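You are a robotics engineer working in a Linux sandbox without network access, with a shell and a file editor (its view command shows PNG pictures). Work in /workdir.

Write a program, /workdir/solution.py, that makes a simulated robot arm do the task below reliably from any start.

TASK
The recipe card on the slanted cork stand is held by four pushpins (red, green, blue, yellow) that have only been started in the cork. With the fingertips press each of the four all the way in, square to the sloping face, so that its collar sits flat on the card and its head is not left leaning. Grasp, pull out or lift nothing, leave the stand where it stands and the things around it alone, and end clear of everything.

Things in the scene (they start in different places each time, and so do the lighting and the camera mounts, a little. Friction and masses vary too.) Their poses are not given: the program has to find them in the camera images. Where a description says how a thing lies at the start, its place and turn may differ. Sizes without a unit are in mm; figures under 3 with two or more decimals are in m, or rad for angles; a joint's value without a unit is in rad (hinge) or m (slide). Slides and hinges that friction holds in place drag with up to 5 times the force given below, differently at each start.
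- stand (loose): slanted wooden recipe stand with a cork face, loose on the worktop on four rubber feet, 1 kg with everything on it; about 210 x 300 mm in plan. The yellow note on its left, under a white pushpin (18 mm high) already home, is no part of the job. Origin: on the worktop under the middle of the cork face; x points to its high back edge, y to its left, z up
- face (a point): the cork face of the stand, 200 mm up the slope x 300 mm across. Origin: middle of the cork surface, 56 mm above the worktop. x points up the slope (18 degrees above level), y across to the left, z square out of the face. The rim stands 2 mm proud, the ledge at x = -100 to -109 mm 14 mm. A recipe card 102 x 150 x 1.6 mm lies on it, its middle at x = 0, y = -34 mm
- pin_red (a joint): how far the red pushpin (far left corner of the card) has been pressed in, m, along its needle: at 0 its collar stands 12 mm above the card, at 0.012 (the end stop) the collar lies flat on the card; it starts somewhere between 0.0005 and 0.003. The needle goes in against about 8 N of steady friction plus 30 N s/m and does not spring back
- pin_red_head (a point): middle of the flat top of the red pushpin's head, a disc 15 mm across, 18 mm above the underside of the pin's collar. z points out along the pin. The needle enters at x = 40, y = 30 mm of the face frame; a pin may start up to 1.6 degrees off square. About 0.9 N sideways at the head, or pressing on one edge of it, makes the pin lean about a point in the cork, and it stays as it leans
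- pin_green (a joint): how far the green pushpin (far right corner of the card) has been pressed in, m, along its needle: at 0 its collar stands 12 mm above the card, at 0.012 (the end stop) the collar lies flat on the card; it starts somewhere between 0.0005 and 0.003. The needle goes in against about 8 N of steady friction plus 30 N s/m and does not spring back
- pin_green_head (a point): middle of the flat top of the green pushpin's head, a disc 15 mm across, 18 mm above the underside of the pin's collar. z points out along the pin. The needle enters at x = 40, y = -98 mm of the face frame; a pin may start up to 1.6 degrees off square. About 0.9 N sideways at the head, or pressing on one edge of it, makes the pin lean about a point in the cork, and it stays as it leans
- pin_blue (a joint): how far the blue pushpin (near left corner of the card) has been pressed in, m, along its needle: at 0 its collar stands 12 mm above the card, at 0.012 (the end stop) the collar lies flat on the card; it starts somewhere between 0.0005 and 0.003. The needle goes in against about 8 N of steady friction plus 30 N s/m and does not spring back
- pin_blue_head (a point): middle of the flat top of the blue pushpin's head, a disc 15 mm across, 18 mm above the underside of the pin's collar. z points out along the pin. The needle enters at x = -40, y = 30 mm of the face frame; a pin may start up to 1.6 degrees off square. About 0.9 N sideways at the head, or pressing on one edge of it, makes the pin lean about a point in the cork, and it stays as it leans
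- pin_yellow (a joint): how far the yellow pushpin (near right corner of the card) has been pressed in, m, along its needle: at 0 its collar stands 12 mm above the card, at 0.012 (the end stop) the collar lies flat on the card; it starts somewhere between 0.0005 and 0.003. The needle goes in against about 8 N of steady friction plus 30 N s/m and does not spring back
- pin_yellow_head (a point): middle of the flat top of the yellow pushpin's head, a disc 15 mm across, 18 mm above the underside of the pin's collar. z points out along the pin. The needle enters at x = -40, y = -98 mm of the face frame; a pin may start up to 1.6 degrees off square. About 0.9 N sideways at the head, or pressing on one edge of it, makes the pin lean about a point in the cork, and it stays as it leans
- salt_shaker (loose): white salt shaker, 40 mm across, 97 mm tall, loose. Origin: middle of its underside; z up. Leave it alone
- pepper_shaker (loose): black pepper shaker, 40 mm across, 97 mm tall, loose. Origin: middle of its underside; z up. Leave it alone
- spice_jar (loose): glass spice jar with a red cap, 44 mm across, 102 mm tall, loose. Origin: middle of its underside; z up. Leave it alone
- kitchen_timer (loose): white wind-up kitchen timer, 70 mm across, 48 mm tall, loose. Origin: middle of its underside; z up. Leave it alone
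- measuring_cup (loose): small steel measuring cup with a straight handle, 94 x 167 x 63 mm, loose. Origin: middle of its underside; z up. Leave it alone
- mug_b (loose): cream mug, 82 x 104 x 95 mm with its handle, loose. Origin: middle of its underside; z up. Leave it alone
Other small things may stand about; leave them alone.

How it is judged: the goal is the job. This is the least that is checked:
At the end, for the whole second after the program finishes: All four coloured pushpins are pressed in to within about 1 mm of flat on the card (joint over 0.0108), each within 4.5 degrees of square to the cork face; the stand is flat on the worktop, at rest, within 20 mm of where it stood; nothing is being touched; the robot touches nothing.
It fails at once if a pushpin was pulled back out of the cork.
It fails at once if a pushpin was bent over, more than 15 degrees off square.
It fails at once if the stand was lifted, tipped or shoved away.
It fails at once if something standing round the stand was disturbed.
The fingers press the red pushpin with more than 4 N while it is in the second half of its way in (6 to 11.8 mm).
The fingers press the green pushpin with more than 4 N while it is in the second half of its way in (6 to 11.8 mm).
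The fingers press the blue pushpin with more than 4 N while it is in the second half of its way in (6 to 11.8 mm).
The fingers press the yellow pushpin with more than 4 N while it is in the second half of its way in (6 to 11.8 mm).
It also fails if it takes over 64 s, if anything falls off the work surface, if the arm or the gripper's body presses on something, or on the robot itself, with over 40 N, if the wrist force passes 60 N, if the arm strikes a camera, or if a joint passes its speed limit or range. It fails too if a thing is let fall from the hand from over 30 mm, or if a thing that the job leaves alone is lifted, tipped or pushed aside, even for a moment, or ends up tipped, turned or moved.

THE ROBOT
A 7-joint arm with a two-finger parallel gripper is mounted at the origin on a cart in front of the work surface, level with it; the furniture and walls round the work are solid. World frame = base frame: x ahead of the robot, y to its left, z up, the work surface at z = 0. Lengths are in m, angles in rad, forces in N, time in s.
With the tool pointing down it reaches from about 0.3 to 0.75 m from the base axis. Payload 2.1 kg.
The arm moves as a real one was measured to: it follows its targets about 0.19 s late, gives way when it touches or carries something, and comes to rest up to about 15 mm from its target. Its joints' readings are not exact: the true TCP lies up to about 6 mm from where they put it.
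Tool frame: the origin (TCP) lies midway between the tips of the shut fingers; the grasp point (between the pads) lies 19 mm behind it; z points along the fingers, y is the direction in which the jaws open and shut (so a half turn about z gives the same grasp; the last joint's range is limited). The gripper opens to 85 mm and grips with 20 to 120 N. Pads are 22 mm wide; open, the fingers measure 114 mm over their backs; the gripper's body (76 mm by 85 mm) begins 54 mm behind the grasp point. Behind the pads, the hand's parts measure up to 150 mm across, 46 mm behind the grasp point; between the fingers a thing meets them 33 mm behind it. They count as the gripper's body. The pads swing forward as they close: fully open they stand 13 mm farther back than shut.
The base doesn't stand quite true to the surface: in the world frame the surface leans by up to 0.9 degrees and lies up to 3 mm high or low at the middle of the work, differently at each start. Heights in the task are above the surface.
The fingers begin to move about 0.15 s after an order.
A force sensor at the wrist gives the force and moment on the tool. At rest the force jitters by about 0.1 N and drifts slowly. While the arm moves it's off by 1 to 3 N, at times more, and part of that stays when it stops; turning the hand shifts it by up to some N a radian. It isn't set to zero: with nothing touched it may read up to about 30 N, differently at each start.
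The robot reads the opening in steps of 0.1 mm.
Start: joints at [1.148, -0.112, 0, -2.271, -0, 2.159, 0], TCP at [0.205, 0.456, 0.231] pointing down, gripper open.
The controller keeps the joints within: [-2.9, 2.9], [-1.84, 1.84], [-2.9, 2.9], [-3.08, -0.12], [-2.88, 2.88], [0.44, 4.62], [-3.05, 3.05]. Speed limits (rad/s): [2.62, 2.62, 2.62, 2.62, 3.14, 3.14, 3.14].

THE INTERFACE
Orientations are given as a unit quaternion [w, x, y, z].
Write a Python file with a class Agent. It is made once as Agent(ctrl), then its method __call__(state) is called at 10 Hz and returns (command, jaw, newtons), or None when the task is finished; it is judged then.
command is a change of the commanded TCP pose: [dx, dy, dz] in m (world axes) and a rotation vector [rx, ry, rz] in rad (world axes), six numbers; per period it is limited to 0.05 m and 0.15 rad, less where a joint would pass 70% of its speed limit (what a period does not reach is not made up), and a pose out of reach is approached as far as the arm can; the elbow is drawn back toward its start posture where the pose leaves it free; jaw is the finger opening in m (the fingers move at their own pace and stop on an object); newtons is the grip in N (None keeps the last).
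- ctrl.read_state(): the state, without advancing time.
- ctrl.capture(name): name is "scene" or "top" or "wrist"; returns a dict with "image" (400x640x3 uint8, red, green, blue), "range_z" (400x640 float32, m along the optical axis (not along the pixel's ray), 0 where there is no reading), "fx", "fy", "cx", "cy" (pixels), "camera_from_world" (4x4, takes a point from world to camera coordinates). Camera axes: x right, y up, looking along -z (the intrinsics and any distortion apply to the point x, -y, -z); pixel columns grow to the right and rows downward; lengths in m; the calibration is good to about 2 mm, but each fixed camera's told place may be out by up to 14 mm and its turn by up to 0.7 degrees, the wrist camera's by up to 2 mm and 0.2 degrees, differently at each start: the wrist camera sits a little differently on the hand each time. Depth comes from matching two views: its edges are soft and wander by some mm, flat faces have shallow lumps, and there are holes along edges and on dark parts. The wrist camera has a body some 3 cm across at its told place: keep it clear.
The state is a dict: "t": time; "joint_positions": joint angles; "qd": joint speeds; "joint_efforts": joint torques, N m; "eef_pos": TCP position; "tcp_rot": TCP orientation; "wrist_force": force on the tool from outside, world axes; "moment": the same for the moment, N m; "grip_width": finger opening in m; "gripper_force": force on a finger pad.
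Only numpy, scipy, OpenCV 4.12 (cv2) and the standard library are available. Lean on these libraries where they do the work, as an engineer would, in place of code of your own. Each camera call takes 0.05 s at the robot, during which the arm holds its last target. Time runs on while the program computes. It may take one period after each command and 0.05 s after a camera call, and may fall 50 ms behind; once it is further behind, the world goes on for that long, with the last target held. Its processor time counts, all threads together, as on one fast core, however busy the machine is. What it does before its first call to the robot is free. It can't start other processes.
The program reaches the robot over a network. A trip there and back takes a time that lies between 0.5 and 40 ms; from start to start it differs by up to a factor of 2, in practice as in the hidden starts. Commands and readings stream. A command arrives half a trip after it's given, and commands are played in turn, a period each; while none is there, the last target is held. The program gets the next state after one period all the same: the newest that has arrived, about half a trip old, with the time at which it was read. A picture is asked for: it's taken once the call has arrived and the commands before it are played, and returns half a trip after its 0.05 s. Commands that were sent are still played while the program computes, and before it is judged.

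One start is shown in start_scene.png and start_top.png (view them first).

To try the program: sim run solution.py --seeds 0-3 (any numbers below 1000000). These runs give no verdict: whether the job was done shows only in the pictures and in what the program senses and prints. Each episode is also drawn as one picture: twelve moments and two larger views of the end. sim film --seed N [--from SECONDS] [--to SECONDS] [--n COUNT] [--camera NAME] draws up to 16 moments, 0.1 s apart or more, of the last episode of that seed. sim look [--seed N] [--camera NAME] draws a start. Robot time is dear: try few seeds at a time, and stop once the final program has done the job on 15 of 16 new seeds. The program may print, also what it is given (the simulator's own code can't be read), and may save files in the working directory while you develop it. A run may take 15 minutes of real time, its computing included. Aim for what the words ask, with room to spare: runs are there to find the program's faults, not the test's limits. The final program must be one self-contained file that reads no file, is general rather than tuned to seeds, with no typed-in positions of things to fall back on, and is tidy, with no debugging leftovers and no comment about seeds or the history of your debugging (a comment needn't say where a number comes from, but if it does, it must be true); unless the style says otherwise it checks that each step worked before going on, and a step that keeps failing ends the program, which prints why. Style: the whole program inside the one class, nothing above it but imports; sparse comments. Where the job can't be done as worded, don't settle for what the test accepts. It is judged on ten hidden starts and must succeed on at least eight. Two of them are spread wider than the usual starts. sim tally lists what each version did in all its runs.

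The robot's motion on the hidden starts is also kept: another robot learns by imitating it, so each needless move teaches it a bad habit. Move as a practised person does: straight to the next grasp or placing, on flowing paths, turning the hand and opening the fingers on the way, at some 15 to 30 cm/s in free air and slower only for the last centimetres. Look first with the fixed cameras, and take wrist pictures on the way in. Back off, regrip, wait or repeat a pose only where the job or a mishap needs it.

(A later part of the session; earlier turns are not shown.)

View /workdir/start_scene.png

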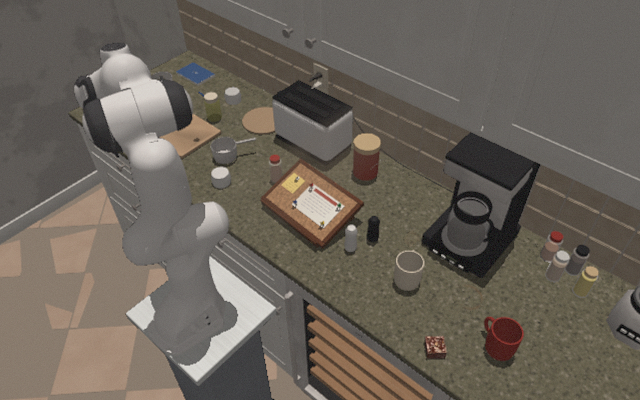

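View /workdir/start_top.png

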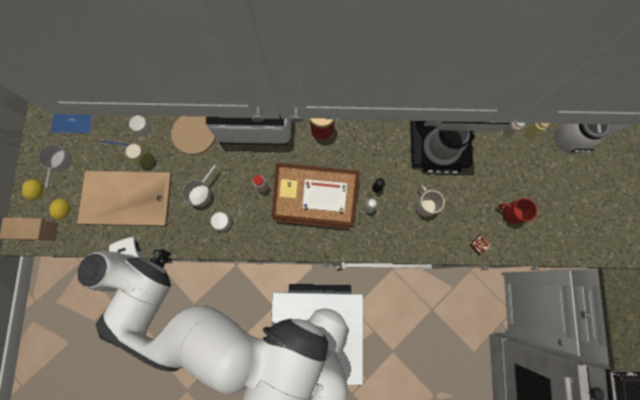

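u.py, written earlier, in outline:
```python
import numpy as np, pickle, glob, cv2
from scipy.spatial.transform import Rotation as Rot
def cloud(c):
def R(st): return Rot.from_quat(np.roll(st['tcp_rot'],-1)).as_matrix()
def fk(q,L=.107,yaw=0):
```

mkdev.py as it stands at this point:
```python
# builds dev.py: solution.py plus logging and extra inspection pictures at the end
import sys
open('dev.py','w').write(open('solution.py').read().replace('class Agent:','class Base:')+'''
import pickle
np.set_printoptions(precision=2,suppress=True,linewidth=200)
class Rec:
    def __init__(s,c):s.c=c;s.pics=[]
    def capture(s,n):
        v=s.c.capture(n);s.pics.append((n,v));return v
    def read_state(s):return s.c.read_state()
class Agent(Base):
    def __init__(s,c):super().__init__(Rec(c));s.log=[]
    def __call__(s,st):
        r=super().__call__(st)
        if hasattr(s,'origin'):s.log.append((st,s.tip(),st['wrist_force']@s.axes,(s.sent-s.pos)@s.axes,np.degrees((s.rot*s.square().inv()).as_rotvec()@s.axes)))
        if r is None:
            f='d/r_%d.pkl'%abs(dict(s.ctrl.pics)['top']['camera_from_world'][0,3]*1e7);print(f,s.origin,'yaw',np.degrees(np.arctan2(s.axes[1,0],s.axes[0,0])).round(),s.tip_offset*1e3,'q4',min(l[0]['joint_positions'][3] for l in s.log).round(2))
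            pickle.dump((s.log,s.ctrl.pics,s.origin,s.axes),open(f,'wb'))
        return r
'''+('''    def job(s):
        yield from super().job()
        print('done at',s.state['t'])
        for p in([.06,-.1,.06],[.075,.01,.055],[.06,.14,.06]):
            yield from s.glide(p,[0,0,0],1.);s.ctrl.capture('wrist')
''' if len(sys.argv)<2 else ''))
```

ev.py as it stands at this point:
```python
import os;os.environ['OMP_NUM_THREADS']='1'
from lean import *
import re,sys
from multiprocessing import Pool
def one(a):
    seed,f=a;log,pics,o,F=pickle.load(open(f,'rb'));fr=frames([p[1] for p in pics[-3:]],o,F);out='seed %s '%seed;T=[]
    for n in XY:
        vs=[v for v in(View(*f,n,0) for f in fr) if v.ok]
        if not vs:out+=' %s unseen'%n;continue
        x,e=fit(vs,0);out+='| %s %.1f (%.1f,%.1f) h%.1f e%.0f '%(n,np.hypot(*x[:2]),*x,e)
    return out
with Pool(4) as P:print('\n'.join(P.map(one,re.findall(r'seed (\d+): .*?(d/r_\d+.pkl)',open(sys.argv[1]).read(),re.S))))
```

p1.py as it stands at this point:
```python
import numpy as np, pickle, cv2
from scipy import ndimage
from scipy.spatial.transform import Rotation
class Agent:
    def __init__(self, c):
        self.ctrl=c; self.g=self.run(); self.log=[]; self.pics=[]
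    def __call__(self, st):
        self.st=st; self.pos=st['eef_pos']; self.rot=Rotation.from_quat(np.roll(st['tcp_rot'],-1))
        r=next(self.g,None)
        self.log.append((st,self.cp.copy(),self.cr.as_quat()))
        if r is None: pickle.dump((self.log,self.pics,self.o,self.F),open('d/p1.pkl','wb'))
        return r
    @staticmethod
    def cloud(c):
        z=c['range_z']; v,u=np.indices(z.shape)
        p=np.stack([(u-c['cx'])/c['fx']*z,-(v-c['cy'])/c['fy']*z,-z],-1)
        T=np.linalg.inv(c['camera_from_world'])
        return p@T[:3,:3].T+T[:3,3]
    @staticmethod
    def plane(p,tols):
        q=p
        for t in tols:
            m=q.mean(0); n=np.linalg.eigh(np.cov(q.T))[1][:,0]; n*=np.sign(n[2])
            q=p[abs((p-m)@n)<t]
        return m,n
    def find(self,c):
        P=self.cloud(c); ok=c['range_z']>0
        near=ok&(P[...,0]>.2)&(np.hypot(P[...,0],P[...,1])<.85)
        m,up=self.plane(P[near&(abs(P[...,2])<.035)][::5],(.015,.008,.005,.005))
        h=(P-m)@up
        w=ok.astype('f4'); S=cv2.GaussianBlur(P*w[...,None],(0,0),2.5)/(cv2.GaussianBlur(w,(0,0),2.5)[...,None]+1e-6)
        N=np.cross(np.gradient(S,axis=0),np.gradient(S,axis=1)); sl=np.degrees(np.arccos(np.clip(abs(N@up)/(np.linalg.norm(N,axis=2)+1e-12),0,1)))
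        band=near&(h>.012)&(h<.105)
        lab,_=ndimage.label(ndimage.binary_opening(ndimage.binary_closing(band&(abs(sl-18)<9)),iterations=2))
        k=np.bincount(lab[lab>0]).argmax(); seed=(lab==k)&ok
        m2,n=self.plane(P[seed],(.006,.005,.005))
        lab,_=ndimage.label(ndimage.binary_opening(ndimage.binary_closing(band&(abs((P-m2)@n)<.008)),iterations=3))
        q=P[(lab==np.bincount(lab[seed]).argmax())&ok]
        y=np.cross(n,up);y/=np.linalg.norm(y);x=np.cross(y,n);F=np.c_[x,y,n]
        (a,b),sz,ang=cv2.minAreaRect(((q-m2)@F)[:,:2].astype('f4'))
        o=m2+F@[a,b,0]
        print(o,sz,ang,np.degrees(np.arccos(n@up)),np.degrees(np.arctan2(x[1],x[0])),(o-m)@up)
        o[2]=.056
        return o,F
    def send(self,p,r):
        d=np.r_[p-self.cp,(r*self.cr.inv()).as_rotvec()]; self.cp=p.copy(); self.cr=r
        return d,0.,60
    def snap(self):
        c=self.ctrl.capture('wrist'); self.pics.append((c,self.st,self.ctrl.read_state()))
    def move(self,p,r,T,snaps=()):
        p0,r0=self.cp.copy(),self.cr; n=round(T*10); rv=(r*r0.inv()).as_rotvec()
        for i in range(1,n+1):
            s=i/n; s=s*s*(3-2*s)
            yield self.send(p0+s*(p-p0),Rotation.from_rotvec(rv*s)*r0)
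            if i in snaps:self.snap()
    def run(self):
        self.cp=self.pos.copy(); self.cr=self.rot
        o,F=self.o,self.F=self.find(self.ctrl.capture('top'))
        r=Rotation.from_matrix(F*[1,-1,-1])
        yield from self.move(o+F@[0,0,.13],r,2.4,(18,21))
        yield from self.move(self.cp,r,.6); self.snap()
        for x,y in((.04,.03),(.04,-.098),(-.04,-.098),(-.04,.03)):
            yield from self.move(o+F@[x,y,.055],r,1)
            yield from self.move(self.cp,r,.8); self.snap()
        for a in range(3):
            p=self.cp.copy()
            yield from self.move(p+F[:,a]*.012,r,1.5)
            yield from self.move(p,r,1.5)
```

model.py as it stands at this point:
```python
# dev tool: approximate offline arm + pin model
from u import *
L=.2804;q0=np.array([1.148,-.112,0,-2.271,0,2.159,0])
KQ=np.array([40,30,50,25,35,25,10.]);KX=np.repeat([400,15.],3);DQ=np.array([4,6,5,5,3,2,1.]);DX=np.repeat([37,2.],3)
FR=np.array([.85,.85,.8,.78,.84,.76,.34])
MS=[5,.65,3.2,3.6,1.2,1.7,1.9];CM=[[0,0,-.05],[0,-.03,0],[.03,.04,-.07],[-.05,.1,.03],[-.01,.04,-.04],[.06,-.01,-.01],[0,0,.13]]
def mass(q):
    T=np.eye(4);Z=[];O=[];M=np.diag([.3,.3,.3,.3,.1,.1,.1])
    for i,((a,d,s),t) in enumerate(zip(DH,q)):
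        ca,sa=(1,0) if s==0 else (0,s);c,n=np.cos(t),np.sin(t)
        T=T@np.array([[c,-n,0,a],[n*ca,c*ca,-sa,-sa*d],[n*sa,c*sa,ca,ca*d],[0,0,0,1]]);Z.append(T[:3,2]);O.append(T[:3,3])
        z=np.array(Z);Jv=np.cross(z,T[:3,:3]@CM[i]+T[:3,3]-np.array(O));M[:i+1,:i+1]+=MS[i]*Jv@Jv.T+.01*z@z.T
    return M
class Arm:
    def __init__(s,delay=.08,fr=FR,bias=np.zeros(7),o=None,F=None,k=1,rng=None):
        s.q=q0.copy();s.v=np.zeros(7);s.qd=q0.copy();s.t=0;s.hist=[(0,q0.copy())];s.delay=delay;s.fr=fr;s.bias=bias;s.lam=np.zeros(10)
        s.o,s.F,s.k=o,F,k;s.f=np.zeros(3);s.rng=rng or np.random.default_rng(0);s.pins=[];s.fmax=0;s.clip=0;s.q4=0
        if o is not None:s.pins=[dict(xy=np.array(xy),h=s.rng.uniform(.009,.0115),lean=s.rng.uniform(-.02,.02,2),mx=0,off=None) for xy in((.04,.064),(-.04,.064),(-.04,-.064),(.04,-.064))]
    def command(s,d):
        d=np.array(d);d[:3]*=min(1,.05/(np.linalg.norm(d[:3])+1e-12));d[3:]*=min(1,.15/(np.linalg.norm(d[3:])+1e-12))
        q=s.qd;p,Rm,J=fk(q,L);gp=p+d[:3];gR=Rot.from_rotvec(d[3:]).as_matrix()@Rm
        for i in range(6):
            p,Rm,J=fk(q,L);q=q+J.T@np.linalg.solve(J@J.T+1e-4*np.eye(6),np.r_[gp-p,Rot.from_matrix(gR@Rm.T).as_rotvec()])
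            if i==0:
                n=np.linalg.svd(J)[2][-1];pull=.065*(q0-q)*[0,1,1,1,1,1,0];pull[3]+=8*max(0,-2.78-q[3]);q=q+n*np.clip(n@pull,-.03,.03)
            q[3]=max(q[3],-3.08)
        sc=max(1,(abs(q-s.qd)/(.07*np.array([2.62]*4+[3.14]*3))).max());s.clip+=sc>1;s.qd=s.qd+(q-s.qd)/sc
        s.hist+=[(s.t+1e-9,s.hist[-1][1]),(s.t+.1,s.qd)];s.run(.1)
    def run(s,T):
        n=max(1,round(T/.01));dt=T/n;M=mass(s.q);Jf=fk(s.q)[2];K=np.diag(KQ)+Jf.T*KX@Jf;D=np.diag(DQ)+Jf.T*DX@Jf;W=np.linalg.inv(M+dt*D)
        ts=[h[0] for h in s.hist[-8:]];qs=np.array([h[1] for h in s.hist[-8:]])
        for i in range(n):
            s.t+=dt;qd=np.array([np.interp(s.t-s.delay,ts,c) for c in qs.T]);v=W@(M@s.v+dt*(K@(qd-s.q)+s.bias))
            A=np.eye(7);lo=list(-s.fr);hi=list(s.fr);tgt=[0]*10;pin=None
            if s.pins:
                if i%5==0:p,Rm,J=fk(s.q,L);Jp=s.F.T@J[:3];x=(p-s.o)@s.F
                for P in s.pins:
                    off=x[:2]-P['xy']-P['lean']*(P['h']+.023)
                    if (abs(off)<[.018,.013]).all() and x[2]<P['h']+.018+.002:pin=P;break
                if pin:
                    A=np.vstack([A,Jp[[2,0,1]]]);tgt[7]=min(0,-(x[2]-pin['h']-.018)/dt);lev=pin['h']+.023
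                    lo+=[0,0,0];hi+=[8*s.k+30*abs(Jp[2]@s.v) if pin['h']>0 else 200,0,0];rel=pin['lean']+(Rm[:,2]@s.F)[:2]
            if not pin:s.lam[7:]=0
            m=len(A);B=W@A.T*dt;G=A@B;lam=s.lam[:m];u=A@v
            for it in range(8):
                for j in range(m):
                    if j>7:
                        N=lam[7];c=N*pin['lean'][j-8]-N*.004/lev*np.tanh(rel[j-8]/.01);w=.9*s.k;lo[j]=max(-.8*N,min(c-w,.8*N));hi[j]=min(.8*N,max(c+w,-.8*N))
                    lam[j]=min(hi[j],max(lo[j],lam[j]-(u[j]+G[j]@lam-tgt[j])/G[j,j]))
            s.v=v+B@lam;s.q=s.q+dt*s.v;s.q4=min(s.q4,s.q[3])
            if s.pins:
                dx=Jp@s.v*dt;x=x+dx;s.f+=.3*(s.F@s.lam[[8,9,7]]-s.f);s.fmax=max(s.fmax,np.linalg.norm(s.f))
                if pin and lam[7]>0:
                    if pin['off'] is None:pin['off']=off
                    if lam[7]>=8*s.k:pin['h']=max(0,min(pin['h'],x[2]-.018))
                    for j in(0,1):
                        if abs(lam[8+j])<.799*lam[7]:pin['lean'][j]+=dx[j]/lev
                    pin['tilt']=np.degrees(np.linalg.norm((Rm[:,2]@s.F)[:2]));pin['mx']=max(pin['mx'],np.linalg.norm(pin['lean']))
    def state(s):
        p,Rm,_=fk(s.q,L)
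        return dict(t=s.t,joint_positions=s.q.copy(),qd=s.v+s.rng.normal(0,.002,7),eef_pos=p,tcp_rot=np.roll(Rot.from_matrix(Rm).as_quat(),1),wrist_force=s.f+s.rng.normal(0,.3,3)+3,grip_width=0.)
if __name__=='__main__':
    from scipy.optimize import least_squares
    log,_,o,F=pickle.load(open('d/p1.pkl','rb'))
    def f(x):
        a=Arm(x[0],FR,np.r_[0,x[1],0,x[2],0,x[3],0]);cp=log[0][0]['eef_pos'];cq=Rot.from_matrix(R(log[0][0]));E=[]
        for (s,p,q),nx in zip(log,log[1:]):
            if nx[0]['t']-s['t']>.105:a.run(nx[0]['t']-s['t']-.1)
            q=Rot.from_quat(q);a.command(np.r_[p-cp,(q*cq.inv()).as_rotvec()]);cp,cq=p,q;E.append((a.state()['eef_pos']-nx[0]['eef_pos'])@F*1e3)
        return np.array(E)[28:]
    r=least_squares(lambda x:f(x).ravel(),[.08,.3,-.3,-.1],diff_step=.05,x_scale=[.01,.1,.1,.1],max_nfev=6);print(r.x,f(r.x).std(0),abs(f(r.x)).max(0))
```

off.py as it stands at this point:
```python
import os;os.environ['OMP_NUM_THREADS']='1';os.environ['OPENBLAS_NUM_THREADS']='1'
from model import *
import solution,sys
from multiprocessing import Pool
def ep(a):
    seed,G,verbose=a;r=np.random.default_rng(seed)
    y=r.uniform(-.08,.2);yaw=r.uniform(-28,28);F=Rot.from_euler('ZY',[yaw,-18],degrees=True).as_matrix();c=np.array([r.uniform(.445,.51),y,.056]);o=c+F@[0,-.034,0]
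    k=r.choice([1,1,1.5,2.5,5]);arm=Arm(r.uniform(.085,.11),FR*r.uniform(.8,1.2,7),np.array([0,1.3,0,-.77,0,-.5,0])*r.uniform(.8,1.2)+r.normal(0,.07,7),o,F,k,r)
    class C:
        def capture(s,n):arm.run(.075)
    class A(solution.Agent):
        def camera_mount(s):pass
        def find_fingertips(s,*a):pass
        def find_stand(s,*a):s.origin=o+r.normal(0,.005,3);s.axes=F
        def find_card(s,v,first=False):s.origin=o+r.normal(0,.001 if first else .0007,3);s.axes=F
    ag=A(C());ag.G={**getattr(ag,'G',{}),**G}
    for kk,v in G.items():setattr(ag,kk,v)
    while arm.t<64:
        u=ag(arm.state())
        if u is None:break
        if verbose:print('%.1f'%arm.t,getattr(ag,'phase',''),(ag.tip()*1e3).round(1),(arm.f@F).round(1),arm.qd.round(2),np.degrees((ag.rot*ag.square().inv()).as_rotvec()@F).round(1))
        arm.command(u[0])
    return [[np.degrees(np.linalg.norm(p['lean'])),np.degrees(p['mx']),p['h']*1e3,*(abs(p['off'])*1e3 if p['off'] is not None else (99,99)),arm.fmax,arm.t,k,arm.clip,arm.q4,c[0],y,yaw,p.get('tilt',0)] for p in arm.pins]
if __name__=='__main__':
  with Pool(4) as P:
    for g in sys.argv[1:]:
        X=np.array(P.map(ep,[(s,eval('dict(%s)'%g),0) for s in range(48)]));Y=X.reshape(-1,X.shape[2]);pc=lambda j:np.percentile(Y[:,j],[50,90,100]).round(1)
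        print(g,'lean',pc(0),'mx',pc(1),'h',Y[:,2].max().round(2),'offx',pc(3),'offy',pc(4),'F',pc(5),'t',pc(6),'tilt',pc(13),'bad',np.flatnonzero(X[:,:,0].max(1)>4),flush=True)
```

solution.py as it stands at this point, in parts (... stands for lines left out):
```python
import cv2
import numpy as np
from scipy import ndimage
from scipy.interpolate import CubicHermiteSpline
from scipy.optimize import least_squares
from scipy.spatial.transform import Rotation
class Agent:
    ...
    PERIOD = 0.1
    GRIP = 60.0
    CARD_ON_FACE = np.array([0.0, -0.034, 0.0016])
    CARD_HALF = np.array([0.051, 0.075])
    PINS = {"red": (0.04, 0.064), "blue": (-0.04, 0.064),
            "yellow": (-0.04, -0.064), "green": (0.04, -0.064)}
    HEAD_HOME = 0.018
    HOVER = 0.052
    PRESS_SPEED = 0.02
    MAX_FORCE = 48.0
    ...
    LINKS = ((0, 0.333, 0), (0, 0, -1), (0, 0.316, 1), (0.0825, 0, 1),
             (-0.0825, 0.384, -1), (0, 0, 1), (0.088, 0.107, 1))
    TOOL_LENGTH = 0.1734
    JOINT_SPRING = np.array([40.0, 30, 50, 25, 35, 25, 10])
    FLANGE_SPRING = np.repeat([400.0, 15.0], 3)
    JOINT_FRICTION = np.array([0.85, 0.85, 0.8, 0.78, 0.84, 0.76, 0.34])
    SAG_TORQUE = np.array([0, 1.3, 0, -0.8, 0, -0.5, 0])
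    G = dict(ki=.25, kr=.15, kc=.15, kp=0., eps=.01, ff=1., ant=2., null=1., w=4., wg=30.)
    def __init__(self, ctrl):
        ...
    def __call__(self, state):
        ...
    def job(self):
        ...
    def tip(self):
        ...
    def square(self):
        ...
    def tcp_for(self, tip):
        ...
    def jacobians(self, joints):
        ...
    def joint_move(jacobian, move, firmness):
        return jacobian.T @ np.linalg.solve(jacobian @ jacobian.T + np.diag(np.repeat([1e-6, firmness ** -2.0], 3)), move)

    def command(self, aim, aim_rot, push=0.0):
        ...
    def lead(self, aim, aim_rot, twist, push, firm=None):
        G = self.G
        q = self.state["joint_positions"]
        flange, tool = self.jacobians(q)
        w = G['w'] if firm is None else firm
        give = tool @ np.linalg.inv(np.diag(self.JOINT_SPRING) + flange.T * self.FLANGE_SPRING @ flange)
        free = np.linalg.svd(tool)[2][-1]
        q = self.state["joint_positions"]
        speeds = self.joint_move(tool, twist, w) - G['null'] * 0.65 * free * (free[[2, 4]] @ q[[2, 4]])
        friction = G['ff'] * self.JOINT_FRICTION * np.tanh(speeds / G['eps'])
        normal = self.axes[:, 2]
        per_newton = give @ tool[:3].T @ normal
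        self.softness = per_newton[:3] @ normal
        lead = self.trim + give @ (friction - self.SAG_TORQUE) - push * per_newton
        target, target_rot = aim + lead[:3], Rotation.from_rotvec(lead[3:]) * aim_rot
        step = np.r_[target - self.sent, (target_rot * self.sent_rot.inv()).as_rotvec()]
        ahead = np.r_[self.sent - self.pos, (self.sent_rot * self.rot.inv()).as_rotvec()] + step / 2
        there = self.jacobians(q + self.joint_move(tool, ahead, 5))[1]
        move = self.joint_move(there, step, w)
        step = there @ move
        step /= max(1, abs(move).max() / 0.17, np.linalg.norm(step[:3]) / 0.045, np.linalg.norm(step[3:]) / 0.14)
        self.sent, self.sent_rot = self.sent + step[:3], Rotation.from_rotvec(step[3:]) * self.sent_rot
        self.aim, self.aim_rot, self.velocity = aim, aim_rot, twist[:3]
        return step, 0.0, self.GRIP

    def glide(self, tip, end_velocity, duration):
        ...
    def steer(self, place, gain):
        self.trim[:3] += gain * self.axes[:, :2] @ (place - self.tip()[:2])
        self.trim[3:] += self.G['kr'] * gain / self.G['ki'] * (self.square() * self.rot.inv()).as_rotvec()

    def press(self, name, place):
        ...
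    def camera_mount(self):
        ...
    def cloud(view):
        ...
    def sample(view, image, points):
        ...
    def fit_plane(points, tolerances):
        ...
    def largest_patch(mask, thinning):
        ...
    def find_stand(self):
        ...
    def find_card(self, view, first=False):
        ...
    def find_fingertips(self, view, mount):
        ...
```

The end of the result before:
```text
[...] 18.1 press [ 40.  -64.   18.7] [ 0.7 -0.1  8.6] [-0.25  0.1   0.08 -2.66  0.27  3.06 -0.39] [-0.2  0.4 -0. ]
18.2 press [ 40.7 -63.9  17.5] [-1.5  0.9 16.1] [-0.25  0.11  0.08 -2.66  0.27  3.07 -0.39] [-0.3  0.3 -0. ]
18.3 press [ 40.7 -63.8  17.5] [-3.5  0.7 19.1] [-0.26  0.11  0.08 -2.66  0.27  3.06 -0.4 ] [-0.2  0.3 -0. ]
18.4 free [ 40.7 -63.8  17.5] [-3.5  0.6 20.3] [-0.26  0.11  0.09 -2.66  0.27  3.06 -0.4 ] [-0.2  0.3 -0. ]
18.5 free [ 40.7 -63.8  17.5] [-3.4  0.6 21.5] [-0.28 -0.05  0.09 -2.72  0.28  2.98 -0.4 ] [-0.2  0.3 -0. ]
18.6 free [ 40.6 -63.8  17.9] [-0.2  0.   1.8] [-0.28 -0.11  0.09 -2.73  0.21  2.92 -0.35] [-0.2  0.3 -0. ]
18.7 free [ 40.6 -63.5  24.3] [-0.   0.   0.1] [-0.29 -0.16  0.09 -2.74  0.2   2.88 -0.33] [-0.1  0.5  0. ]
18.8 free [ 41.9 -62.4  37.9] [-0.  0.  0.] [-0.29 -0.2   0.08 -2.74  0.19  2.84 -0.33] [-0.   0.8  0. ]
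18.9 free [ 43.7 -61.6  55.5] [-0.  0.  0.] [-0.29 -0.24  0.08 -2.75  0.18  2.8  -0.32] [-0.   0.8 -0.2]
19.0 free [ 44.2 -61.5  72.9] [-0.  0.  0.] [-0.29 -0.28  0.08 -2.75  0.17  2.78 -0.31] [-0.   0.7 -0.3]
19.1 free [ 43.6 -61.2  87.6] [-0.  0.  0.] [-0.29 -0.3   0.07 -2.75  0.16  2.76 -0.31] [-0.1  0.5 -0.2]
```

```bash
cd /workdir; python3 - <<'E'
src=open('p1.py').read()
src=src[:src.index('    def run')].replace("d/p1.pkl","d/p3.pkl")+'''    def run(self):
        self.cp=self.pos.copy(); self.cr=self.rot
        B=Rotation.from_euler('z',95,degrees=True)
        for c,yaw in(([.445,0,.056],-2),([.45,.12,.056],9),([.45,0,.056],20)):
            F=self.F=(B*Rotation.from_euler('ZY',[yaw,-18],degrees=True)).as_matrix();o=self.o=B.apply(c)
            r=Rotation.from_matrix(F*[1,-1,-1])
            yield from self.move(o+F@[.04,.03,.06],r,2)
            for x,y in((-.04,.03),(-.04,-.098)):
                yield from self.move(o+F@[x,y,.05],r,1)
                yield from self.move(o+F@[x,y,-.01],r,3.5)
                yield from self.move(o+F@[x,y,.05],r,.6)
'''
open('p3.py','w').write(src)
E
sim run p3.py --seeds 0; python3 - <<'E'
from u import *
log=pickle.load(open('d/p3.pkl','rb'))[0]
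for s,cp,cq in log[20::5]:
    q=s['joint_positions'];U,S,V=np.linalg.svd(fk(q,.2804)[2]);n=V[-1]*np.sign(V[-1,2])
    print('%.1f'%s['t'],q.round(2),'nv %.2f pred %.2f n4 %.3f sv %.3f'%(n@s['qd'],-.65*n[[2,4]]@q[[2,4]],n[3],S[-1]),((s['eef_pos']-cp)*1e3).round())
E
```

```text
seed 0: ran (37.92 s)
  peaks (forces smoothed over 0.04 s; joint_speed as a share of its limit): {'wrist_N': 1.21, 'joint_speed': 0.7}
seed 0 drawn, picture: /workdir/pics/film_12_0.png
1 run
2.0 [ 1.48 -0.18  0.24 -2.77  0.05  2.88  0.07] nv -0.09 pred -0.11 n4 0.003 sv 0.138 [13. -2.  5.]
2.5 [ 1.5  -0.16  0.24 -2.81  0.03  2.94  0.09] nv -0.06 pred -0.11 n4 0.002 sv 0.116 [ 1. 33. 12.]
3.0 [ 1.53 -0.2   0.23 -2.95  0.03  3.05  0.11] nv -0.03 pred -0.09 n4 0.003 sv 0.092 [ 1.  9. -3.]
3.5 [ 1.54 -0.21  0.23 -2.99  0.03  3.07  0.12] nv -0.00 pred -0.09 n4 0.003 sv 0.091 [ 3. -2. -1.]
4.0 [ 1.54 -0.21  0.23 -2.99  0.03  3.08  0.12] nv 0.00 pred -0.08 n4 0.003 sv 0.086 [ 3. -5.  7.]
4.5 [ 1.47 -0.16  0.29 -2.99 -0.02  3.13  0.15] nv -0.03 pred -0.07 n4 -0.002 sv 0.058 [ 4. -8.  8.]
5.0 [ 1.23 -0.11  0.5  -2.98 -0.1   3.18  0.22] nv 0.13 pred -0.05 n4 -0.014 sv 0.025 [  6. -10.   8.]
5.5 [ 0.53 -0.07  1.22 -2.96 -0.08  3.23  0.22] nv 0.24 pred -0.04 n4 -0.012 sv 0.010 [  5. -10.   5.]
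6.0 [-0.27 -0.06  1.99 -2.94 -0.16  3.26  0.26] nv -0.32 pred -0.27 n4 -0.023 sv 0.011 [ 5. -8.  3.]
6.5 [-0.51 -0.07  2.18 -2.93 -0.35  3.27  0.4 ] nv -0.28 pred -0.16 n4 -0.050 sv 0.014 [ 2. -6. -0.]
7.0 [-0.11 -0.07  1.74 -2.93 -0.47  3.27  0.5 ] nv 0.14 pred -0.34 n4 0.067 sv 0.011 [  4.  16. -44.]
7.5 [ 0.48 -0.06  1.07 -2.92 -0.73  3.25  0.66] nv -0.05 pred -0.50 n4 0.090 sv 0.009 [-51.  11. -33.]
8.0 [ 0.51  0.    0.79 -2.89 -0.91  3.25  0.62] nv 1.81 pred -0.33 n4 -0.011 sv 0.002 [-50.   9. -37.]
8.5 [ 0.22  0.06  0.99 -2.87 -0.96  3.25  0.56] nv -0.13 pred 0.24 n4 -0.121 sv 0.006 [-23.  10. -36.]
9.0 [ 0.74  0.06  0.52 -2.87 -0.77  3.25  0.41] nv 0.66 pred 0.33 n4 -0.108 sv 0.007 [-21.  12. -35.]
9.5 [ 1.11  0.08  0.22 -2.89 -0.47  3.28  0.19] nv 0.12 pred 0.12 n4 -0.057 sv 0.019 [-23.  11. -31.]
10.0 [ 1.24  0.12  0.12 -2.89 -0.34  3.32  0.08] nv 0.04 pred 0.09 n4 -0.039 sv 0.042 [-24.   8. -30.]
10.5 [ 1.3   0.17  0.08 -2.88 -0.27  3.36  0.03] nv 0.02 pred 0.08 n4 -0.032 sv 0.065 [-24.   6. -31.]
11.0 [ 1.33  0.22  0.06 -2.86 -0.24  3.39  0.01] nv 0.03 pred 0.07 n4 -0.029 sv 0.085 [-25.   7. -33.]
11.5 [ 1.34  0.25  0.06 -2.85 -0.21  3.41 -0.01] nv 0.03 pred 0.06 n4 -0.027 sv 0.097 [-25.   8. -37.]
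12.0 [ 1.32  0.25  0.07 -2.85 -0.21  3.41 -0.02] nv 0.10 pred 0.06 n4 -0.026 sv 0.094 [-26.  29. -86.]
12.5 [ 0.76  0.09  0.49 -2.87 -0.72  3.29  0.35] nv 0.16 pred 0.15 n4 -0.087 sv 0.014 [ -2.  19. -50.]
13.0 [ 0.88  0.08  0.54 -2.86 -0.68  3.26  0.42] nv -0.21 pred 0.20 n4 -0.091 sv 0.011 [ 26.   5. -59.]
13.5 [ 1.19  0.06  0.49 -2.78 -0.67  3.16  0.59] nv -0.25 pred -0.36 n4 0.054 sv 0.018 [ 26.   3. -56.]
14.0 [ 1.42  0.09  0.44 -2.66 -0.66  3.06  0.69] nv -0.32 pred -0.31 n4 0.034 sv 0.043 [  1.   9. -46.]
14.5 [ 1.56  0.12  0.36 -2.6  -0.63  3.03  0.7 ] nv -0.30 pred -0.28 n4 0.037 sv 0.057 [-31.  40. -34.]
15.0 [ 1.74  0.12  0.16 -2.67 -0.88  3.07  0.94] nv -0.16 pred -0.23 n4 0.042 sv 0.048 [-30.  46. -39.]
15.5 [ 1.86  0.12  0.   -2.7  -1.17  3.11  1.21] nv -0.11 pred -0.15 n4 0.034 sv 0.041 [-23.  20. -49.]
16.0 [ 1.9   0.12 -0.04 -2.7  -1.22  3.12  1.26] nv -0.08 pred -0.12 n4 0.031 sv 0.040 [-20.  16. -42.]
16.5 [ 1.95  0.15 -0.1  -2.67 -1.32  3.13  1.36] nv -0.06 pred -0.10 n4 0.028 sv 0.040 [-19.  14. -37.]
17.0 [ 1.98  0.2  -0.13 -2.62 -1.47  3.14  1.5 ] nv 0.02 pred -0.06 n4 0.017 sv 0.039 [-19.  14. -36.]
17.5 [ 1.98  0.26 -0.13 -2.56 -1.62  3.14  1.66] nv -0.00 pred 0.02 n4 -0.010 sv 0.040 [-19.  15. -36.]
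18.0 [ 1.91  0.3  -0.07 -2.52 -1.73  3.14  1.76] nv 0.24 pred 0.08 n4 -0.038 sv 0.041 [-22.  14. -38.]
18.5 [ 1.81  0.33  0.03 -2.49 -1.78  3.13  1.8 ] nv 0.24 pred 0.08 n4 -0.050 sv 0.046 [-23.  14. -42.]
19.0 [ 1.75  0.34  0.1  -2.49 -1.78  3.11  1.79] nv 0.14 pred 0.04 n4 -0.047 sv 0.050 [-29.  29. -85.]
19.5 [ 1.74  0.16  0.12 -2.66 -1.27  3.11  1.31] nv -0.11 pred -0.22 n4 0.034 sv 0.041 [-57.  20. -54.]
20.0 [ 1.66  0.12  0.04 -2.71 -1.21  3.16  1.1 ] nv -0.14 pred -0.19 n4 0.041 sv 0.030 [-78.   9. -51.]
20.5 [ 1.38  0.12  0.15 -2.78 -0.86  3.23  0.59] nv -0.26 pred -0.40 n4 0.103 sv 0.018 [-23.  21. -51.]
21.0 [ 1.47  0.12  0.08 -2.79 -0.78  3.24  0.53] nv -0.37 pred -0.38 n4 0.105 sv 0.019 [-24.  18. -46.]
21.5 [ 1.65  0.13 -0.08 -2.8  -0.67  3.26  0.45] nv 0.32 pred 0.34 n4 -0.099 sv 0.025 [-24.  16. -38.]
22.0 [ 1.74  0.17 -0.13 -2.8  -0.56  3.3   0.36] nv 0.23 pred 0.29 n4 -0.080 sv 0.042 [-24.  13. -37.]
22.5 [ 1.76  0.21 -0.14 -2.8  -0.46  3.34  0.29] nv 0.18 pred 0.24 n4 -0.064 sv 0.064 [-24.  10. -37.]
23.0 [ 1.77  0.26 -0.13 -2.79 -0.39  3.37  0.23] nv 0.17 pred 0.20 n4 -0.053 sv 0.085 [-21.  11. -38.]
23.5 [ 1.77  0.3  -0.11 -2.77 -0.32  3.39  0.18] nv 0.13 pred 0.17 n4 -0.045 sv 0.102 [-23.  12. -41.]
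24.0 [ 1.76  0.31 -0.09 -2.77 -0.27  3.39  0.15] nv 0.11 pred 0.14 n4 -0.039 sv 0.110 [-27.  22. -73.]
24.5 [ 1.53  0.17  0.12 -2.81 -0.34  3.31  0.17] nv 0.11 pred 0.12 n4 -0.047 sv 0.050 [-34.  28. -64.]
25.0 [ 1.21  0.1   0.41 -2.84 -0.44  3.26  0.21] nv 0.34 pred 0.12 n4 -0.062 sv 0.020 [-26.  10. -55.]
25.5 [ 0.74  0.1   0.89 -2.81 -0.44  3.19  0.16] nv 0.19 pred 0.19 n4 -0.064 sv 0.016 [-22.   6. -54.]
26.0 [ 0.51  0.11  1.14 -2.77 -0.36  3.13  0.03] nv -0.17 pred -0.20 n4 0.052 sv 0.020 [-21.   9. -52.]
26.5 [ 0.45  0.13  1.22 -2.73 -0.3   3.1  -0.06] nv -0.15 pred -0.18 n4 0.044 sv 0.024 [-28.  23. -43.]
27.0 [ 0.37  0.13  1.28 -2.78 -0.26  3.11 -0.11] nv 0.05 pred 0.09 n4 -0.038 sv 0.023 [-41.  50. -30.]
27.5 [ 0.31  0.13  1.3  -2.9  -0.26  3.22 -0.15] nv -0.05 pred -0.10 n4 -0.037 sv 0.020 [-33.  20. -45.]
28.0 [ 0.38  0.13  1.2  -2.91 -0.28  3.24 -0.15] nv -0.16 pred -0.10 n4 -0.039 sv 0.020 [-26.  15. -44.]
28.5 [ 0.64  0.13  0.96 -2.91 -0.25  3.27 -0.18] nv -0.10 pred -0.12 n4 -0.034 sv 0.023 [-26.  11. -42.]
29.0 [ 0.91  0.15  0.72 -2.9  -0.16  3.3  -0.24] nv -0.13 pred -0.13 n4 -0.021 sv 0.032 [-24.  11. -37.]
29.5 [ 1.09  0.19  0.56 -2.89 -0.1   3.34 -0.28] nv -0.12 pred -0.12 n4 -0.014 sv 0.051 [-24.  11. -36.]
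30.0 [ 1.2   0.24  0.45 -2.86 -0.08  3.37 -0.3 ] nv -0.11 pred -0.10 n4 -0.011 sv 0.071 [-25.  11. -38.]
30.5 [ 1.27  0.28  0.39 -2.85 -0.08  3.39 -0.3 ] nv -0.07 pred -0.08 n4 -0.011 sv 0.087 [-26.  12. -40.]
31.0 [ 1.3   0.3   0.35 -2.84 -0.08  3.41 -0.3 ] nv -0.03 pred -0.07 n4 -0.011 sv 0.096 [-27.  18. -59.]
31.5 [ 1.    0.22  0.58 -2.86 -0.33  3.35 -0.12] nv -0.23 pred -0.02 n4 -0.044 sv 0.048 [-48.  32. -70.]
32.0 [ 0.54  0.16  0.9  -2.87 -0.61  3.26  0.03] nv -0.06 pred 0.11 n4 -0.084 sv 0.023 [-81.  -5. -51.]
32.5 [ 0.28  0.28  0.96 -2.74 -0.65  3.14 -0.15] nv -0.11 pred -0.33 n4 0.092 sv 0.043 [-39.  11. -50.]
33.0 [ 0.26  0.32  0.96 -2.71 -0.59  3.13 -0.24] nv -0.22 pred -0.30 n4 0.084 sv 0.053 [-27.  19. -47.]
33.5 [ 0.34  0.32  0.9  -2.71 -0.51  3.13 -0.3 ] nv -0.20 pred -0.27 n4 0.074 sv 0.056 [-30.  14. -46.]
34.0 [ 0.48  0.32  0.79 -2.7  -0.45  3.15 -0.34] nv -0.18 pred -0.23 n4 0.067 sv 0.060 [-28.  13. -44.]
34.5 [ 0.61  0.34  0.67 -2.69 -0.4   3.18 -0.37] nv 0.14 pred 0.18 n4 -0.060 sv 0.068 [-28.  13. -42.]
35.0 [ 0.71  0.37  0.59 -2.67 -0.35  3.21 -0.41] nv 0.10 pred 0.14 n4 -0.054 sv 0.079 [-28.  13. -43.]
35.5 [ 0.78  0.4   0.53 -2.66 -0.31  3.23 -0.44] nv 0.08 pred 0.12 n4 -0.049 sv 0.090 [-29.  14. -45.]
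36.0 [ 0.81  0.42  0.5  -2.65 -0.28  3.25 -0.46] nv 0.06 pred 0.10 n4 -0.045 sv 0.098 [-30.  16. -53.]
36.5 [ 0.66  0.4   0.65 -2.66 -0.28  3.23 -0.47] nv 0.13 pred 0.09 n4 -0.043 sv 0.088 [-42.  39. -87.]
```

```bash
cd /workdir; python3 - <<'E'
s=open('model.py').read()
s=s.replace("pull[3]+=8*max(0,-2.78-q[3]);q=q+n*np.clip(n@pull,-.03,.03)","m=n*np.clip(n@pull,-.035,.035);q=q+m*(np.clip((q[3]+2.94)/.16,0,1) if m[3]<0 else 1)").replace("1e-4*np.eye","2e-5*np.eye")
open('model.py','w').write(s)
s=open('solution.py').read()
s=s.replace("q + self.joint_move(tool, ahead, 5))","q + coast + self.joint_move(tool, ahead - tool @ coast, G['wa']))").replace("        there =","        coast = G['co'] * self.state['qd']\n        there =").replace("wg=30.","wg=30., co=.25, wa=3.")
open('solution.py','w').write(s)
s=open('off.py').read()
s=s.replace("yaw=r.uniform(-28,28)","yaw=np.degrees(y/.48)+r.uniform(-22,14)").replace("(.445,.51)","(.44,.49)").replace("[1,1,1.5,2.5,5]","[1,1.5,1.5,2.5,4.5]").replace("range(48)","range(40)")
open('off.py','w').write(s)
E
time python3 off.py "" co=0 w=2 w=8 kr=0 wg=8 wg=4 eps=.03 ff=0
```

```text
 lean [ 1.1  1.8 14.6] mx [ 1.6  3.6 14.7] h 0.0 offx [0.6 1.8 3.5] offy [0.8 2.2 5. ] F [33.3 52.2 55.4] t [19.3 24.3 25.4] tilt [0.3 0.8 2.3] bad [20 33 39]
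co=0 lean [ 1.1  1.8 20.7] mx [ 1.6  3.7 24.7] h 0.0 offx [0.8 1.8 6.5] offy [0.8 2.3 6.5] F [33.5 53.  55.4] t [19.2 24.2 25.3] tilt [0.3 0.8 2.3] bad [16 20 33 39]
w=2 lean [1.3 2.3 5.1] mx [1.8 3.7 5.6] h 0.0 offx [0.6 1.6 3.4] offy [0.7 1.9 3.1] F [35.7 52.8 53.8] t [19.3 24.4 25.5] tilt [0.7 1.7 3.4] bad [32]
w=8 lean [ 1.1  1.9 43.6] mx [ 1.6  4.1 44.3] h 0.0 offx [0.8 2.1 4. ] offy [0.8 2.3 4.6] F [35.8 51.5 58.3] t [19.3 24.4 25.5] tilt [0.3 0.6 1.9] bad [12 18 20 29 32 34 37 39]
kr=0 lean [1.2 1.8 4.4] mx [1.6 3.5 7.9] h 0.0 offx [0.7 1.8 4. ] offy [0.8 2.5 5. ] F [35.4 53.2 55.6] t [19.3 24.2 25.4] tilt [0.4 1.2 2.8] bad [12]
wg=8 lean [ 1.1  1.8 16. ] mx [ 1.6  3.8 16.7] h 0.0 offx [0.7 1.9 3.2] offy [0.7 2.1 4.9] F [34.1 52.3 53.9] t [19.3 24.3 25.3] tilt [0.3 0.9 2.2] bad [ 0 20 24 39]
wg=4 lean [ 1.1  1.8 44.3] mx [ 1.7  4.7 44.3] h 0.0 offx [0.7 1.9 3.5] offy [0.8 2.  4.2] F [34.7 52.3 55.3] t [19.3 24.3 25.3] tilt [0.3 0.9 2.3] bad [ 0 16 20 24 39]
eps=.03 lean [1.1 1.9 8.2] mx [ 1.6  3.8 10.2] h 0.0 offx [0.8 1.7 4.6] offy [0.7 2.1 4.6] F [33.5 52.7 54.9] t [19.3 24.3 25.5] tilt [0.3 1.  2.3] bad [18 20 33 39]
ff=0 lean [ 1.1  2.5 27.6] mx [ 1.8  5.4 27.6] h 0.0 offx [0.8 3.9 7.8] offy [0.8 2.3 4.7] F [34.8 52.2 55.2] t [20.  25.  26.2] tilt [0.3 0.9 2.1] bad [ 6 12 18 20 24 32 37 38 39]

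real	1m56.558s
user	6m52.217s
sys	0m0.269s
```

```bash
cd /workdir; python3 - <<'E'
s=open('solution.py').read()
s=s.replace("""        return jacobian.T @ np.linalg.solve(jacobian @ jacobian.T + np.diag(np.repeat([1e-6, firmness ** -2.0], 3)), move)""","""        elbow_axis = jacobian[3:, 3]
        damping = 1e-6 * np.eye(6)
        damping[3:, 3:] += (np.eye(3) - np.outer(elbow_axis, elbow_axis)) / firmness ** 2
        return jacobian.T @ np.linalg.solve(jacobian @ jacobian.T + damping, move)""")
s=s.replace("        self.aim, self.aim_rot, self.velocity = aim, aim_rot, twist","        self.slack = (target_rot * self.sent_rot.inv()).as_rotvec()\n        self.aim, self.aim_rot, self.velocity = aim, aim_rot, twist")
s=s.replace("self.G['kr'] * gain / self.G['ki'] * (self.square() * self.rot.inv()).as_rotvec()","self.G['kr' if self.phase == 'appr' else 'krc'] * ((self.square() * self.rot.inv()).as_rotvec() - self.slack)")
s=s.replace("w = G['w'] if","w = G['w' if self.phase == 'appr' else 'wc'] if").replace("wa=3.","wa=3., wc=2., krc=0.")
open('solution.py','w').write(s)
E
time python3 off.py "" kr=0 krc=.08 wc=1 wc=3 w=2.5 w=6 eps=.025 kc=.05 kc=.25 kp=.5 wg=12
```

```text
 lean [1.2 2.9 5.1] mx [1.7 3.8 7. ] h 0.0 offx [0.7 1.8 3.7] offy [0.7 2.1 4.4] F [35.5 54.3 56.7] t [19.3 24.2 25.3] tilt [0.7 2.3 4.3] bad [18 24]
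kr=0 lean [1.2 2.9 4.7] mx [1.6 3.6 6.7] h 0.0 offx [0.7 1.7 3.7] offy [0.8 2.2 4.4] F [35.1 54.2 56.4] t [19.3 24.2 25.4] tilt [0.6 2.  4. ] bad [24]
krc=.08 lean [1.3 2.7 5.7] mx [1.6 3.7 7.5] h 0.0 offx [0.7 1.8 3.3] offy [0.7 2.2 4.3] F [34.2 53.4 55.8] t [19.2 24.3 25.4] tilt [0.6 1.9 4.1] bad [20 24]
wc=1 lean [1.3 3.1 5.1] mx [1.7 4.  7. ] h 0.0 offx [0.7 1.7 3.7] offy [0.7 2.1 4.4] F [37.2 55.6 56.8] t [19.3 24.2 25.3] tilt [0.8 2.6 4.2] bad [21 22 24 26 27 34]
wc=3 lean [1.2 2.7 3.9] mx [1.6 3.5 6.8] h 0.0 offx [0.7 1.8 3.7] offy [0.7 2.  4.4] F [34.6 54.1 55.7] t [19.3 24.4 25.3] tilt [0.6 1.9 4. ] bad []
w=2.5 lean [1.3 3.2 6. ] mx [1.8 3.9 7.2] h 0.0 offx [0.7 2.1 3.6] offy [0.8 2.1 3.6] F [34.3 54.4 55.8] t [19.2 24.2 25.3] tilt [0.9 2.7 4.4] bad [18 22 24 25]
w=6 lean [1.2 2.7 4.5] mx [1.6 3.8 7.2] h 0.0 offx [0.7 1.9 2.9] offy [0.7 2.  4.6] F [37.4 54.3 59.6] t [19.3 24.  25.3] tilt [0.6 1.9 4.3] bad [18]
eps=.025 lean [1.2 2.8 4.6] mx [1.8 3.6 5.8] h 0.0 offx [0.7 2.1 3.8] offy [0.7 2.  4.2] F [35.5 54.2 56.5] t [19.3 24.2 25.3] tilt [0.7 2.2 4.2] bad [24]
kc=.05 lean [1.3 3.  4.8] mx [1.7 3.7 6.8] h 0.0 offx [0.7 1.8 3.7] offy [0.7 2.1 4.4] F [36.3 54.3 56.7] t [19.3 24.2 25.3] tilt [0.7 2.3 4.3] bad [24]
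kc=.25 lean [1.2 2.9 5.3] mx [1.7 3.7 7.1] h 0.0 offx [0.7 1.9 3.5] offy [0.7 2.1 4.4] F [35.4 54.3 56.6] t [19.3 24.3 25.4] tilt [0.7 2.2 4.3] bad [24]
kp=.5 lean [1.3 2.9 5.6] mx [1.7 3.8 7.3] h 0.0 offx [0.7 1.8 3.6] offy [0.7 2.1 4.4] F [34.4 54.3 56.8] t [19.2 24.2 25.3] tilt [0.7 2.2 4.1] bad [12 20 24]
wg=12 lean [1.2 3.  4.9] mx [1.7 3.8 6.8] h 0.0 offx [0.7 1.7 3.7] offy [0.7 1.9 3.9] F [35.8 54.4 56.7] t [19.3 24.2 25.3] tilt [0.7 2.3 4.1] bad [24]

real	2m50.579s
user	10m13.331s
sys	0m0.237s
```

```bash
cd /workdir; python3 - <<'E'
s=open('solution.py').read()
s=s.replace("        move = self.joint_move(there, step, w)\n","""        for f in np.geomspace(30, w, 8):
            move = self.joint_move(there, step, f)
            if abs(move[::2]).max() < G['cap']:
                break
""").replace("wc=2.","wc=3., cap=.015")
open('solution.py','w').write(s)
E
time python3 off.py "" cap=0,wc=4 cap=0,wc=6,w=6 cap=.008 cap=.025 w=3,wc=2 wc=4,kr=0  krc=.08 eps=.02,wc=4 kc=.05
```

```text
 lean [1.1 2.5 5.6] mx [1.5 3.7 7.2] h 0.0 offx [0.7 1.8 3.7] offy [0.7 1.7 3.9] F [36.2 53.1 54.6] t [19.3 24.4 25.3] tilt [0.4 1.9 4.1] bad [20 39]
cap=0,wc=4 lean [1.2 2.3 4.3] mx [1.6 3.6 7.8] h 0.0 offx [0.7 1.9 3.6] offy [0.7 2.  4.4] F [35.3 53.4 55.8] t [19.3 24.3 25.3] tilt [0.6 1.7 3.6] bad [20 30]
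cap=0,wc=6,w=6 lean [1.1 2.3 6. ] mx [1.5 3.6 7.1] h 0.0 offx [0.7 2.  3.8] offy [0.7 1.9 5. ] F [36.8 52.3 54.3] t [19.3 24.4 25.3] tilt [0.4 1.2 3.3] bad [20 39]
cap=.008 lean [1.1 2.6 4.3] mx [1.5 3.6 6.8] h 0.0 offx [0.7 1.8 3.6] offy [0.7 1.9 3.7] F [35.7 53.5 59.4] t [19.3 24.4 25.3] tilt [0.5 1.9 4.2] bad [20]
cap=.025 lean [ 1.1  2.5 12.5] mx [ 1.5  4.  14. ] h 0.0 offx [0.7 1.8 3. ] offy [0.8 1.8 4.5] F [36.3 52.8 55.6] t [19.3 24.4 25.3] tilt [0.3 1.7 4. ] bad [12 15 20 39]
w=3,wc=2 lean [1.1 3.1 7. ] mx [1.6 4.1 7.8] h 0.0 offx [0.7 1.7 3.6] offy [0.7 1.7 3.3] F [34.4 53.3 55.7] t [19.3 24.3 25.3] tilt [0.5 2.3 4.4] bad [18 20]
wc=4,kr=0 lean [1.  2.2 7.1] mx [ 1.5  3.8 13.8] h 0.0 offx [0.7 1.9 4.1] offy [0.7 1.6 4.5] F [36.2 53.2 54. ] t [19.3 24.4 25.4] tilt [0.4 1.5 3.5] bad [16 20 30 39]
krc=.08 lean [1.2 2.4 6.4] mx [ 1.6  3.8 11.8] h 0.0 offx [0.7 1.8 3.3] offy [0.7 1.6 3. ] F [35.7 52.5 53.5] t [19.2 24.4 25.5] tilt [0.4 1.5 4. ] bad [12 15 20 34 39]
eps=.02,wc=4 lean [1.1 2.4 5.4] mx [1.5 3.8 6.2] h 0.0 offx [0.7 1.8 3.7] offy [0.7 1.6 4.1] F [36.1 53.1 54.3] t [19.3 24.4 25.3] tilt [0.4 1.6 4. ] bad [20 30 39]
kc=.05 lean [1.1 2.6 7.4] mx [1.6 3.8 7.6] h 0.0 offx [0.7 1.7 3.7] offy [0.7 1.7 3.9] F [35.8 52.9 54.6] t [19.3 24.4 25.3] tilt [0.4 1.9 4.1] bad [15 20 39]

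real	2m21.414s
user	8m34.620s
sys	0m0.263s
```

```bash
cd /workdir; python3 - <<'E'
s=open('solution.py').read()
a=s.index("        for f in np.geomspace");b=s.index("        step = there @ move")
s=s[:a]+"        move = self.joint_move(there, step, w)\n"+s[b:]
a=s.index("        elbow_axis = jac");b=s.index("        return jacobian.T @")
s=s[:a]+"        damping = np.diag(np.repeat([1e-6, firmness ** -2.0], 3))\n"+s[b:]
s=s.replace("wc=3.","wc=4.").replace("kr=.15","kr=0.")
open('solution.py','w').write(s)
E
sed -i 's/range(40)/range(64)/' off.py
time python3 off.py "" wc=3,w=3 kr=.1 eps=.02 wg=12 kc=.07 ant=1 PRESS_SPEED=.016 ki=.18
python3 mkdev.py; cat >> dev.py <<'E'
    def press(s,*a):
        yield from super().press(*a)
        print(s.report,s.fitinfo)
E
sim run dev.py --seeds 3-4 | tee o.txt; python3 ev.py o.txt
```

```text
 lean [1.2 2.  4.8] mx [ 1.6  3.5 12. ] h 0.0 offx [0.7 1.9 4. ] offy [0.8 2.3 6.7] F [33.3 53.2 57.9] t [19.3 24.2 25.4] tilt [0.4 1.2 2.9] bad [12 48]
wc=3,w=3 lean [1.3 2.3 4.8] mx [ 1.7  3.6 10.7] h 0.0 offx [0.7 1.8 3.7] offy [0.7 2.  4.5] F [33.1 53.3 58.7] t [19.3 24.2 25.4] tilt [0.5 1.5 3.2] bad [12 32 48 49]
kr=.1 lean [1.2 2.1 4.3] mx [ 1.7  3.4 12.5] h 0.0 offx [0.7 1.8 4. ] offy [0.8 2.1 4.8] F [33.7 53.  55.8] t [19.3 24.  25.3] tilt [0.5 1.3 3. ] bad [12]
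eps=.02 lean [1.2 2.  4.6] mx [ 1.7  3.4 11.7] h 0.0 offx [0.8 2.  4.1] offy [0.8 2.  5.7] F [33.8 53.6 58.3] t [19.3 24.1 25.4] tilt [0.5 1.2 2.8] bad [12 39 48]
wg=12 lean [1.2 2.  4.4] mx [ 1.6  3.4 12.4] h 0.0 offx [0.7 1.9 4. ] offy [0.9 2.  6.4] F [33.9 52.9 60. ] t [19.3 24.2 25.4] tilt [0.4 1.2 2.9] bad [12 39 48]
kc=.07 lean [1.2 2.1 7.2] mx [ 1.6  3.5 12.2] h 0.0 offx [0.7 1.9 3.9] offy [0.8 2.3 6.6] F [33.1 53.4 57.7] t [19.3 24.2 25.4] tilt [0.4 1.2 2.8] bad [12 18 48]
ant=1 lean [1.1 2.  4.9] mx [ 1.6  3.6 12.2] h 0.0 offx [0.7 1.8 3.8] offy [0.7 2.2 6.7] F [33.9 53.4 58.9] t [19.2 24.2 25.4] tilt [0.4 1.2 2.8] bad [12 39 48]
PRESS_SPEED=.016 lean [1.  1.7 3.7] mx [1.3 2.5 5.4] h 0.0 offx [0.6 1.6 4.2] offy [0.7 1.9 4. ] F [30.8 51.6 54.4] t [21.7 28.2 29.7] tilt [0.4 1.2 2.7] bad []
ki=.18 lean [1.2 2.  4.4] mx [ 1.6  3.3 11.5] h 0.0 offx [0.7 1.9 3.5] offy [0.8 2.3 6. ] F [33.8 53.4 57.3] t [19.3 24.2 25.4] tilt [0.4 1.2 2.8] bad [12 39 48]
seed 3: ran (24.37 s)
  peaks (forces smoothed over 0.04 s; joint_speed as a share of its limit): {'wrist_N': 26.04, 'joint_speed': 0.4}
  printed:
    ('red', array([ 1.14, -0.28]), np.float64(25.66424740761232), array([ -0.78,  -0.03, -10.63]), np.float64(21.209142040781995)) (array([215, 138]), 356, array([-1.03,  1.88,  4.48]))
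    ('blue', array([0.41, 0.76]), np.float64(25.079768304215655), array([-0.46, -0.15, -9.99]), np.float64(24.97133523685097)) (array([129,  91]), 229, array([-0.85,  1.31,  0.34]))
    ('yellow', array([2.63, 2.09]), np.float64(25.248917528449805), array([ -0.91,  -0.21, -10.21]), np.float64(23.086045653710663)) (array([136,  91]), 248, array([ 0.01, -0.46,  1.41]))
    ('green', array([ 0.66, -0.65]), np.float64(24.801136894176103), array([-0.15,  0.18, -9.69]), np.float64(21.335938471945074)) (array([258, 166]), 425, array([ 0.27, -1.59, -2.7 ]))
    done at 19.8583
    d/r_291147.pkl [0.49 0.07 0.06] yaw 13.0 [-1.26  0.4   0.  ] q4 -2.88
seed 4: ran (24.07 s)
  peaks (forces smoothed over 0.04 s; joint_speed as a share of its limit): {'wrist_N': 25.77, 'joint_speed': 0.35}
  printed:
    ('red', array([ 0.29, -0.09]), np.float64(28.425305704307018), array([ -0.3 ,  -0.02, -11.4 ]), np.float64(21.18203358162195)) (array([223, 142]), 365, array([-1.49,  1.26,  3.19]))
    ('blue', array([ 0.31, -0.69]), np.float64(27.10572234243515), array([-0.33, -0.27, -9.91]), np.float64(19.897302650060052)) (array([129,  87]), 225, array([-0.96,  1.27, -0.55]))
    ('yellow', array([ 0.6 , -1.26]), np.float64(27.72452069425858), array([ -0.08,   0.57, -10.55]), np.float64(24.331565072547004)) (array([151,  85]), 241, array([-0.84, -0.62,  1.17]))
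    ('green', array([ 0.61, -0.04]), np.float64(28.983793711650016), array([ -0.61,  -0.06, -11.82]), np.float64(21.419802178586227)) (array([256, 170]), 426, array([ 0.8 , -1.24, -0.43]))
    done at 19.525
    d/r_27003.pkl [ 0.47 -0.04  0.06] yaw -9.0 [-1.71  0.38  0.  ] q4 -2.91
seed 3 drawn, picture: /workdir/pics/film_14_3.png
seed 4 drawn, picture: /workdir/pics/film_14_4.png
2 run
seed 3 | red 1.8 (-1.3,-1.2) h0.6 e41 | blue 2.5 (2.4,-0.8) h0.8 e28 | yellow 3.2 (2.2,2.4) h0.5 e50 | green 0.8 (-0.7,0.3) h-0.4 e9 
seed 4 | red 2.5 (-1.6,-1.9) h-0.9 e55 | blue 3.3 (2.8,-1.8) h0.4 e30 | yellow 4.5 (1.2,4.4) h0.4 e54 | green 3.3 (-1.1,3.1) h0.1 e27 

real	3m21.876s
user	12m18.429s
sys	0m0.257s
```

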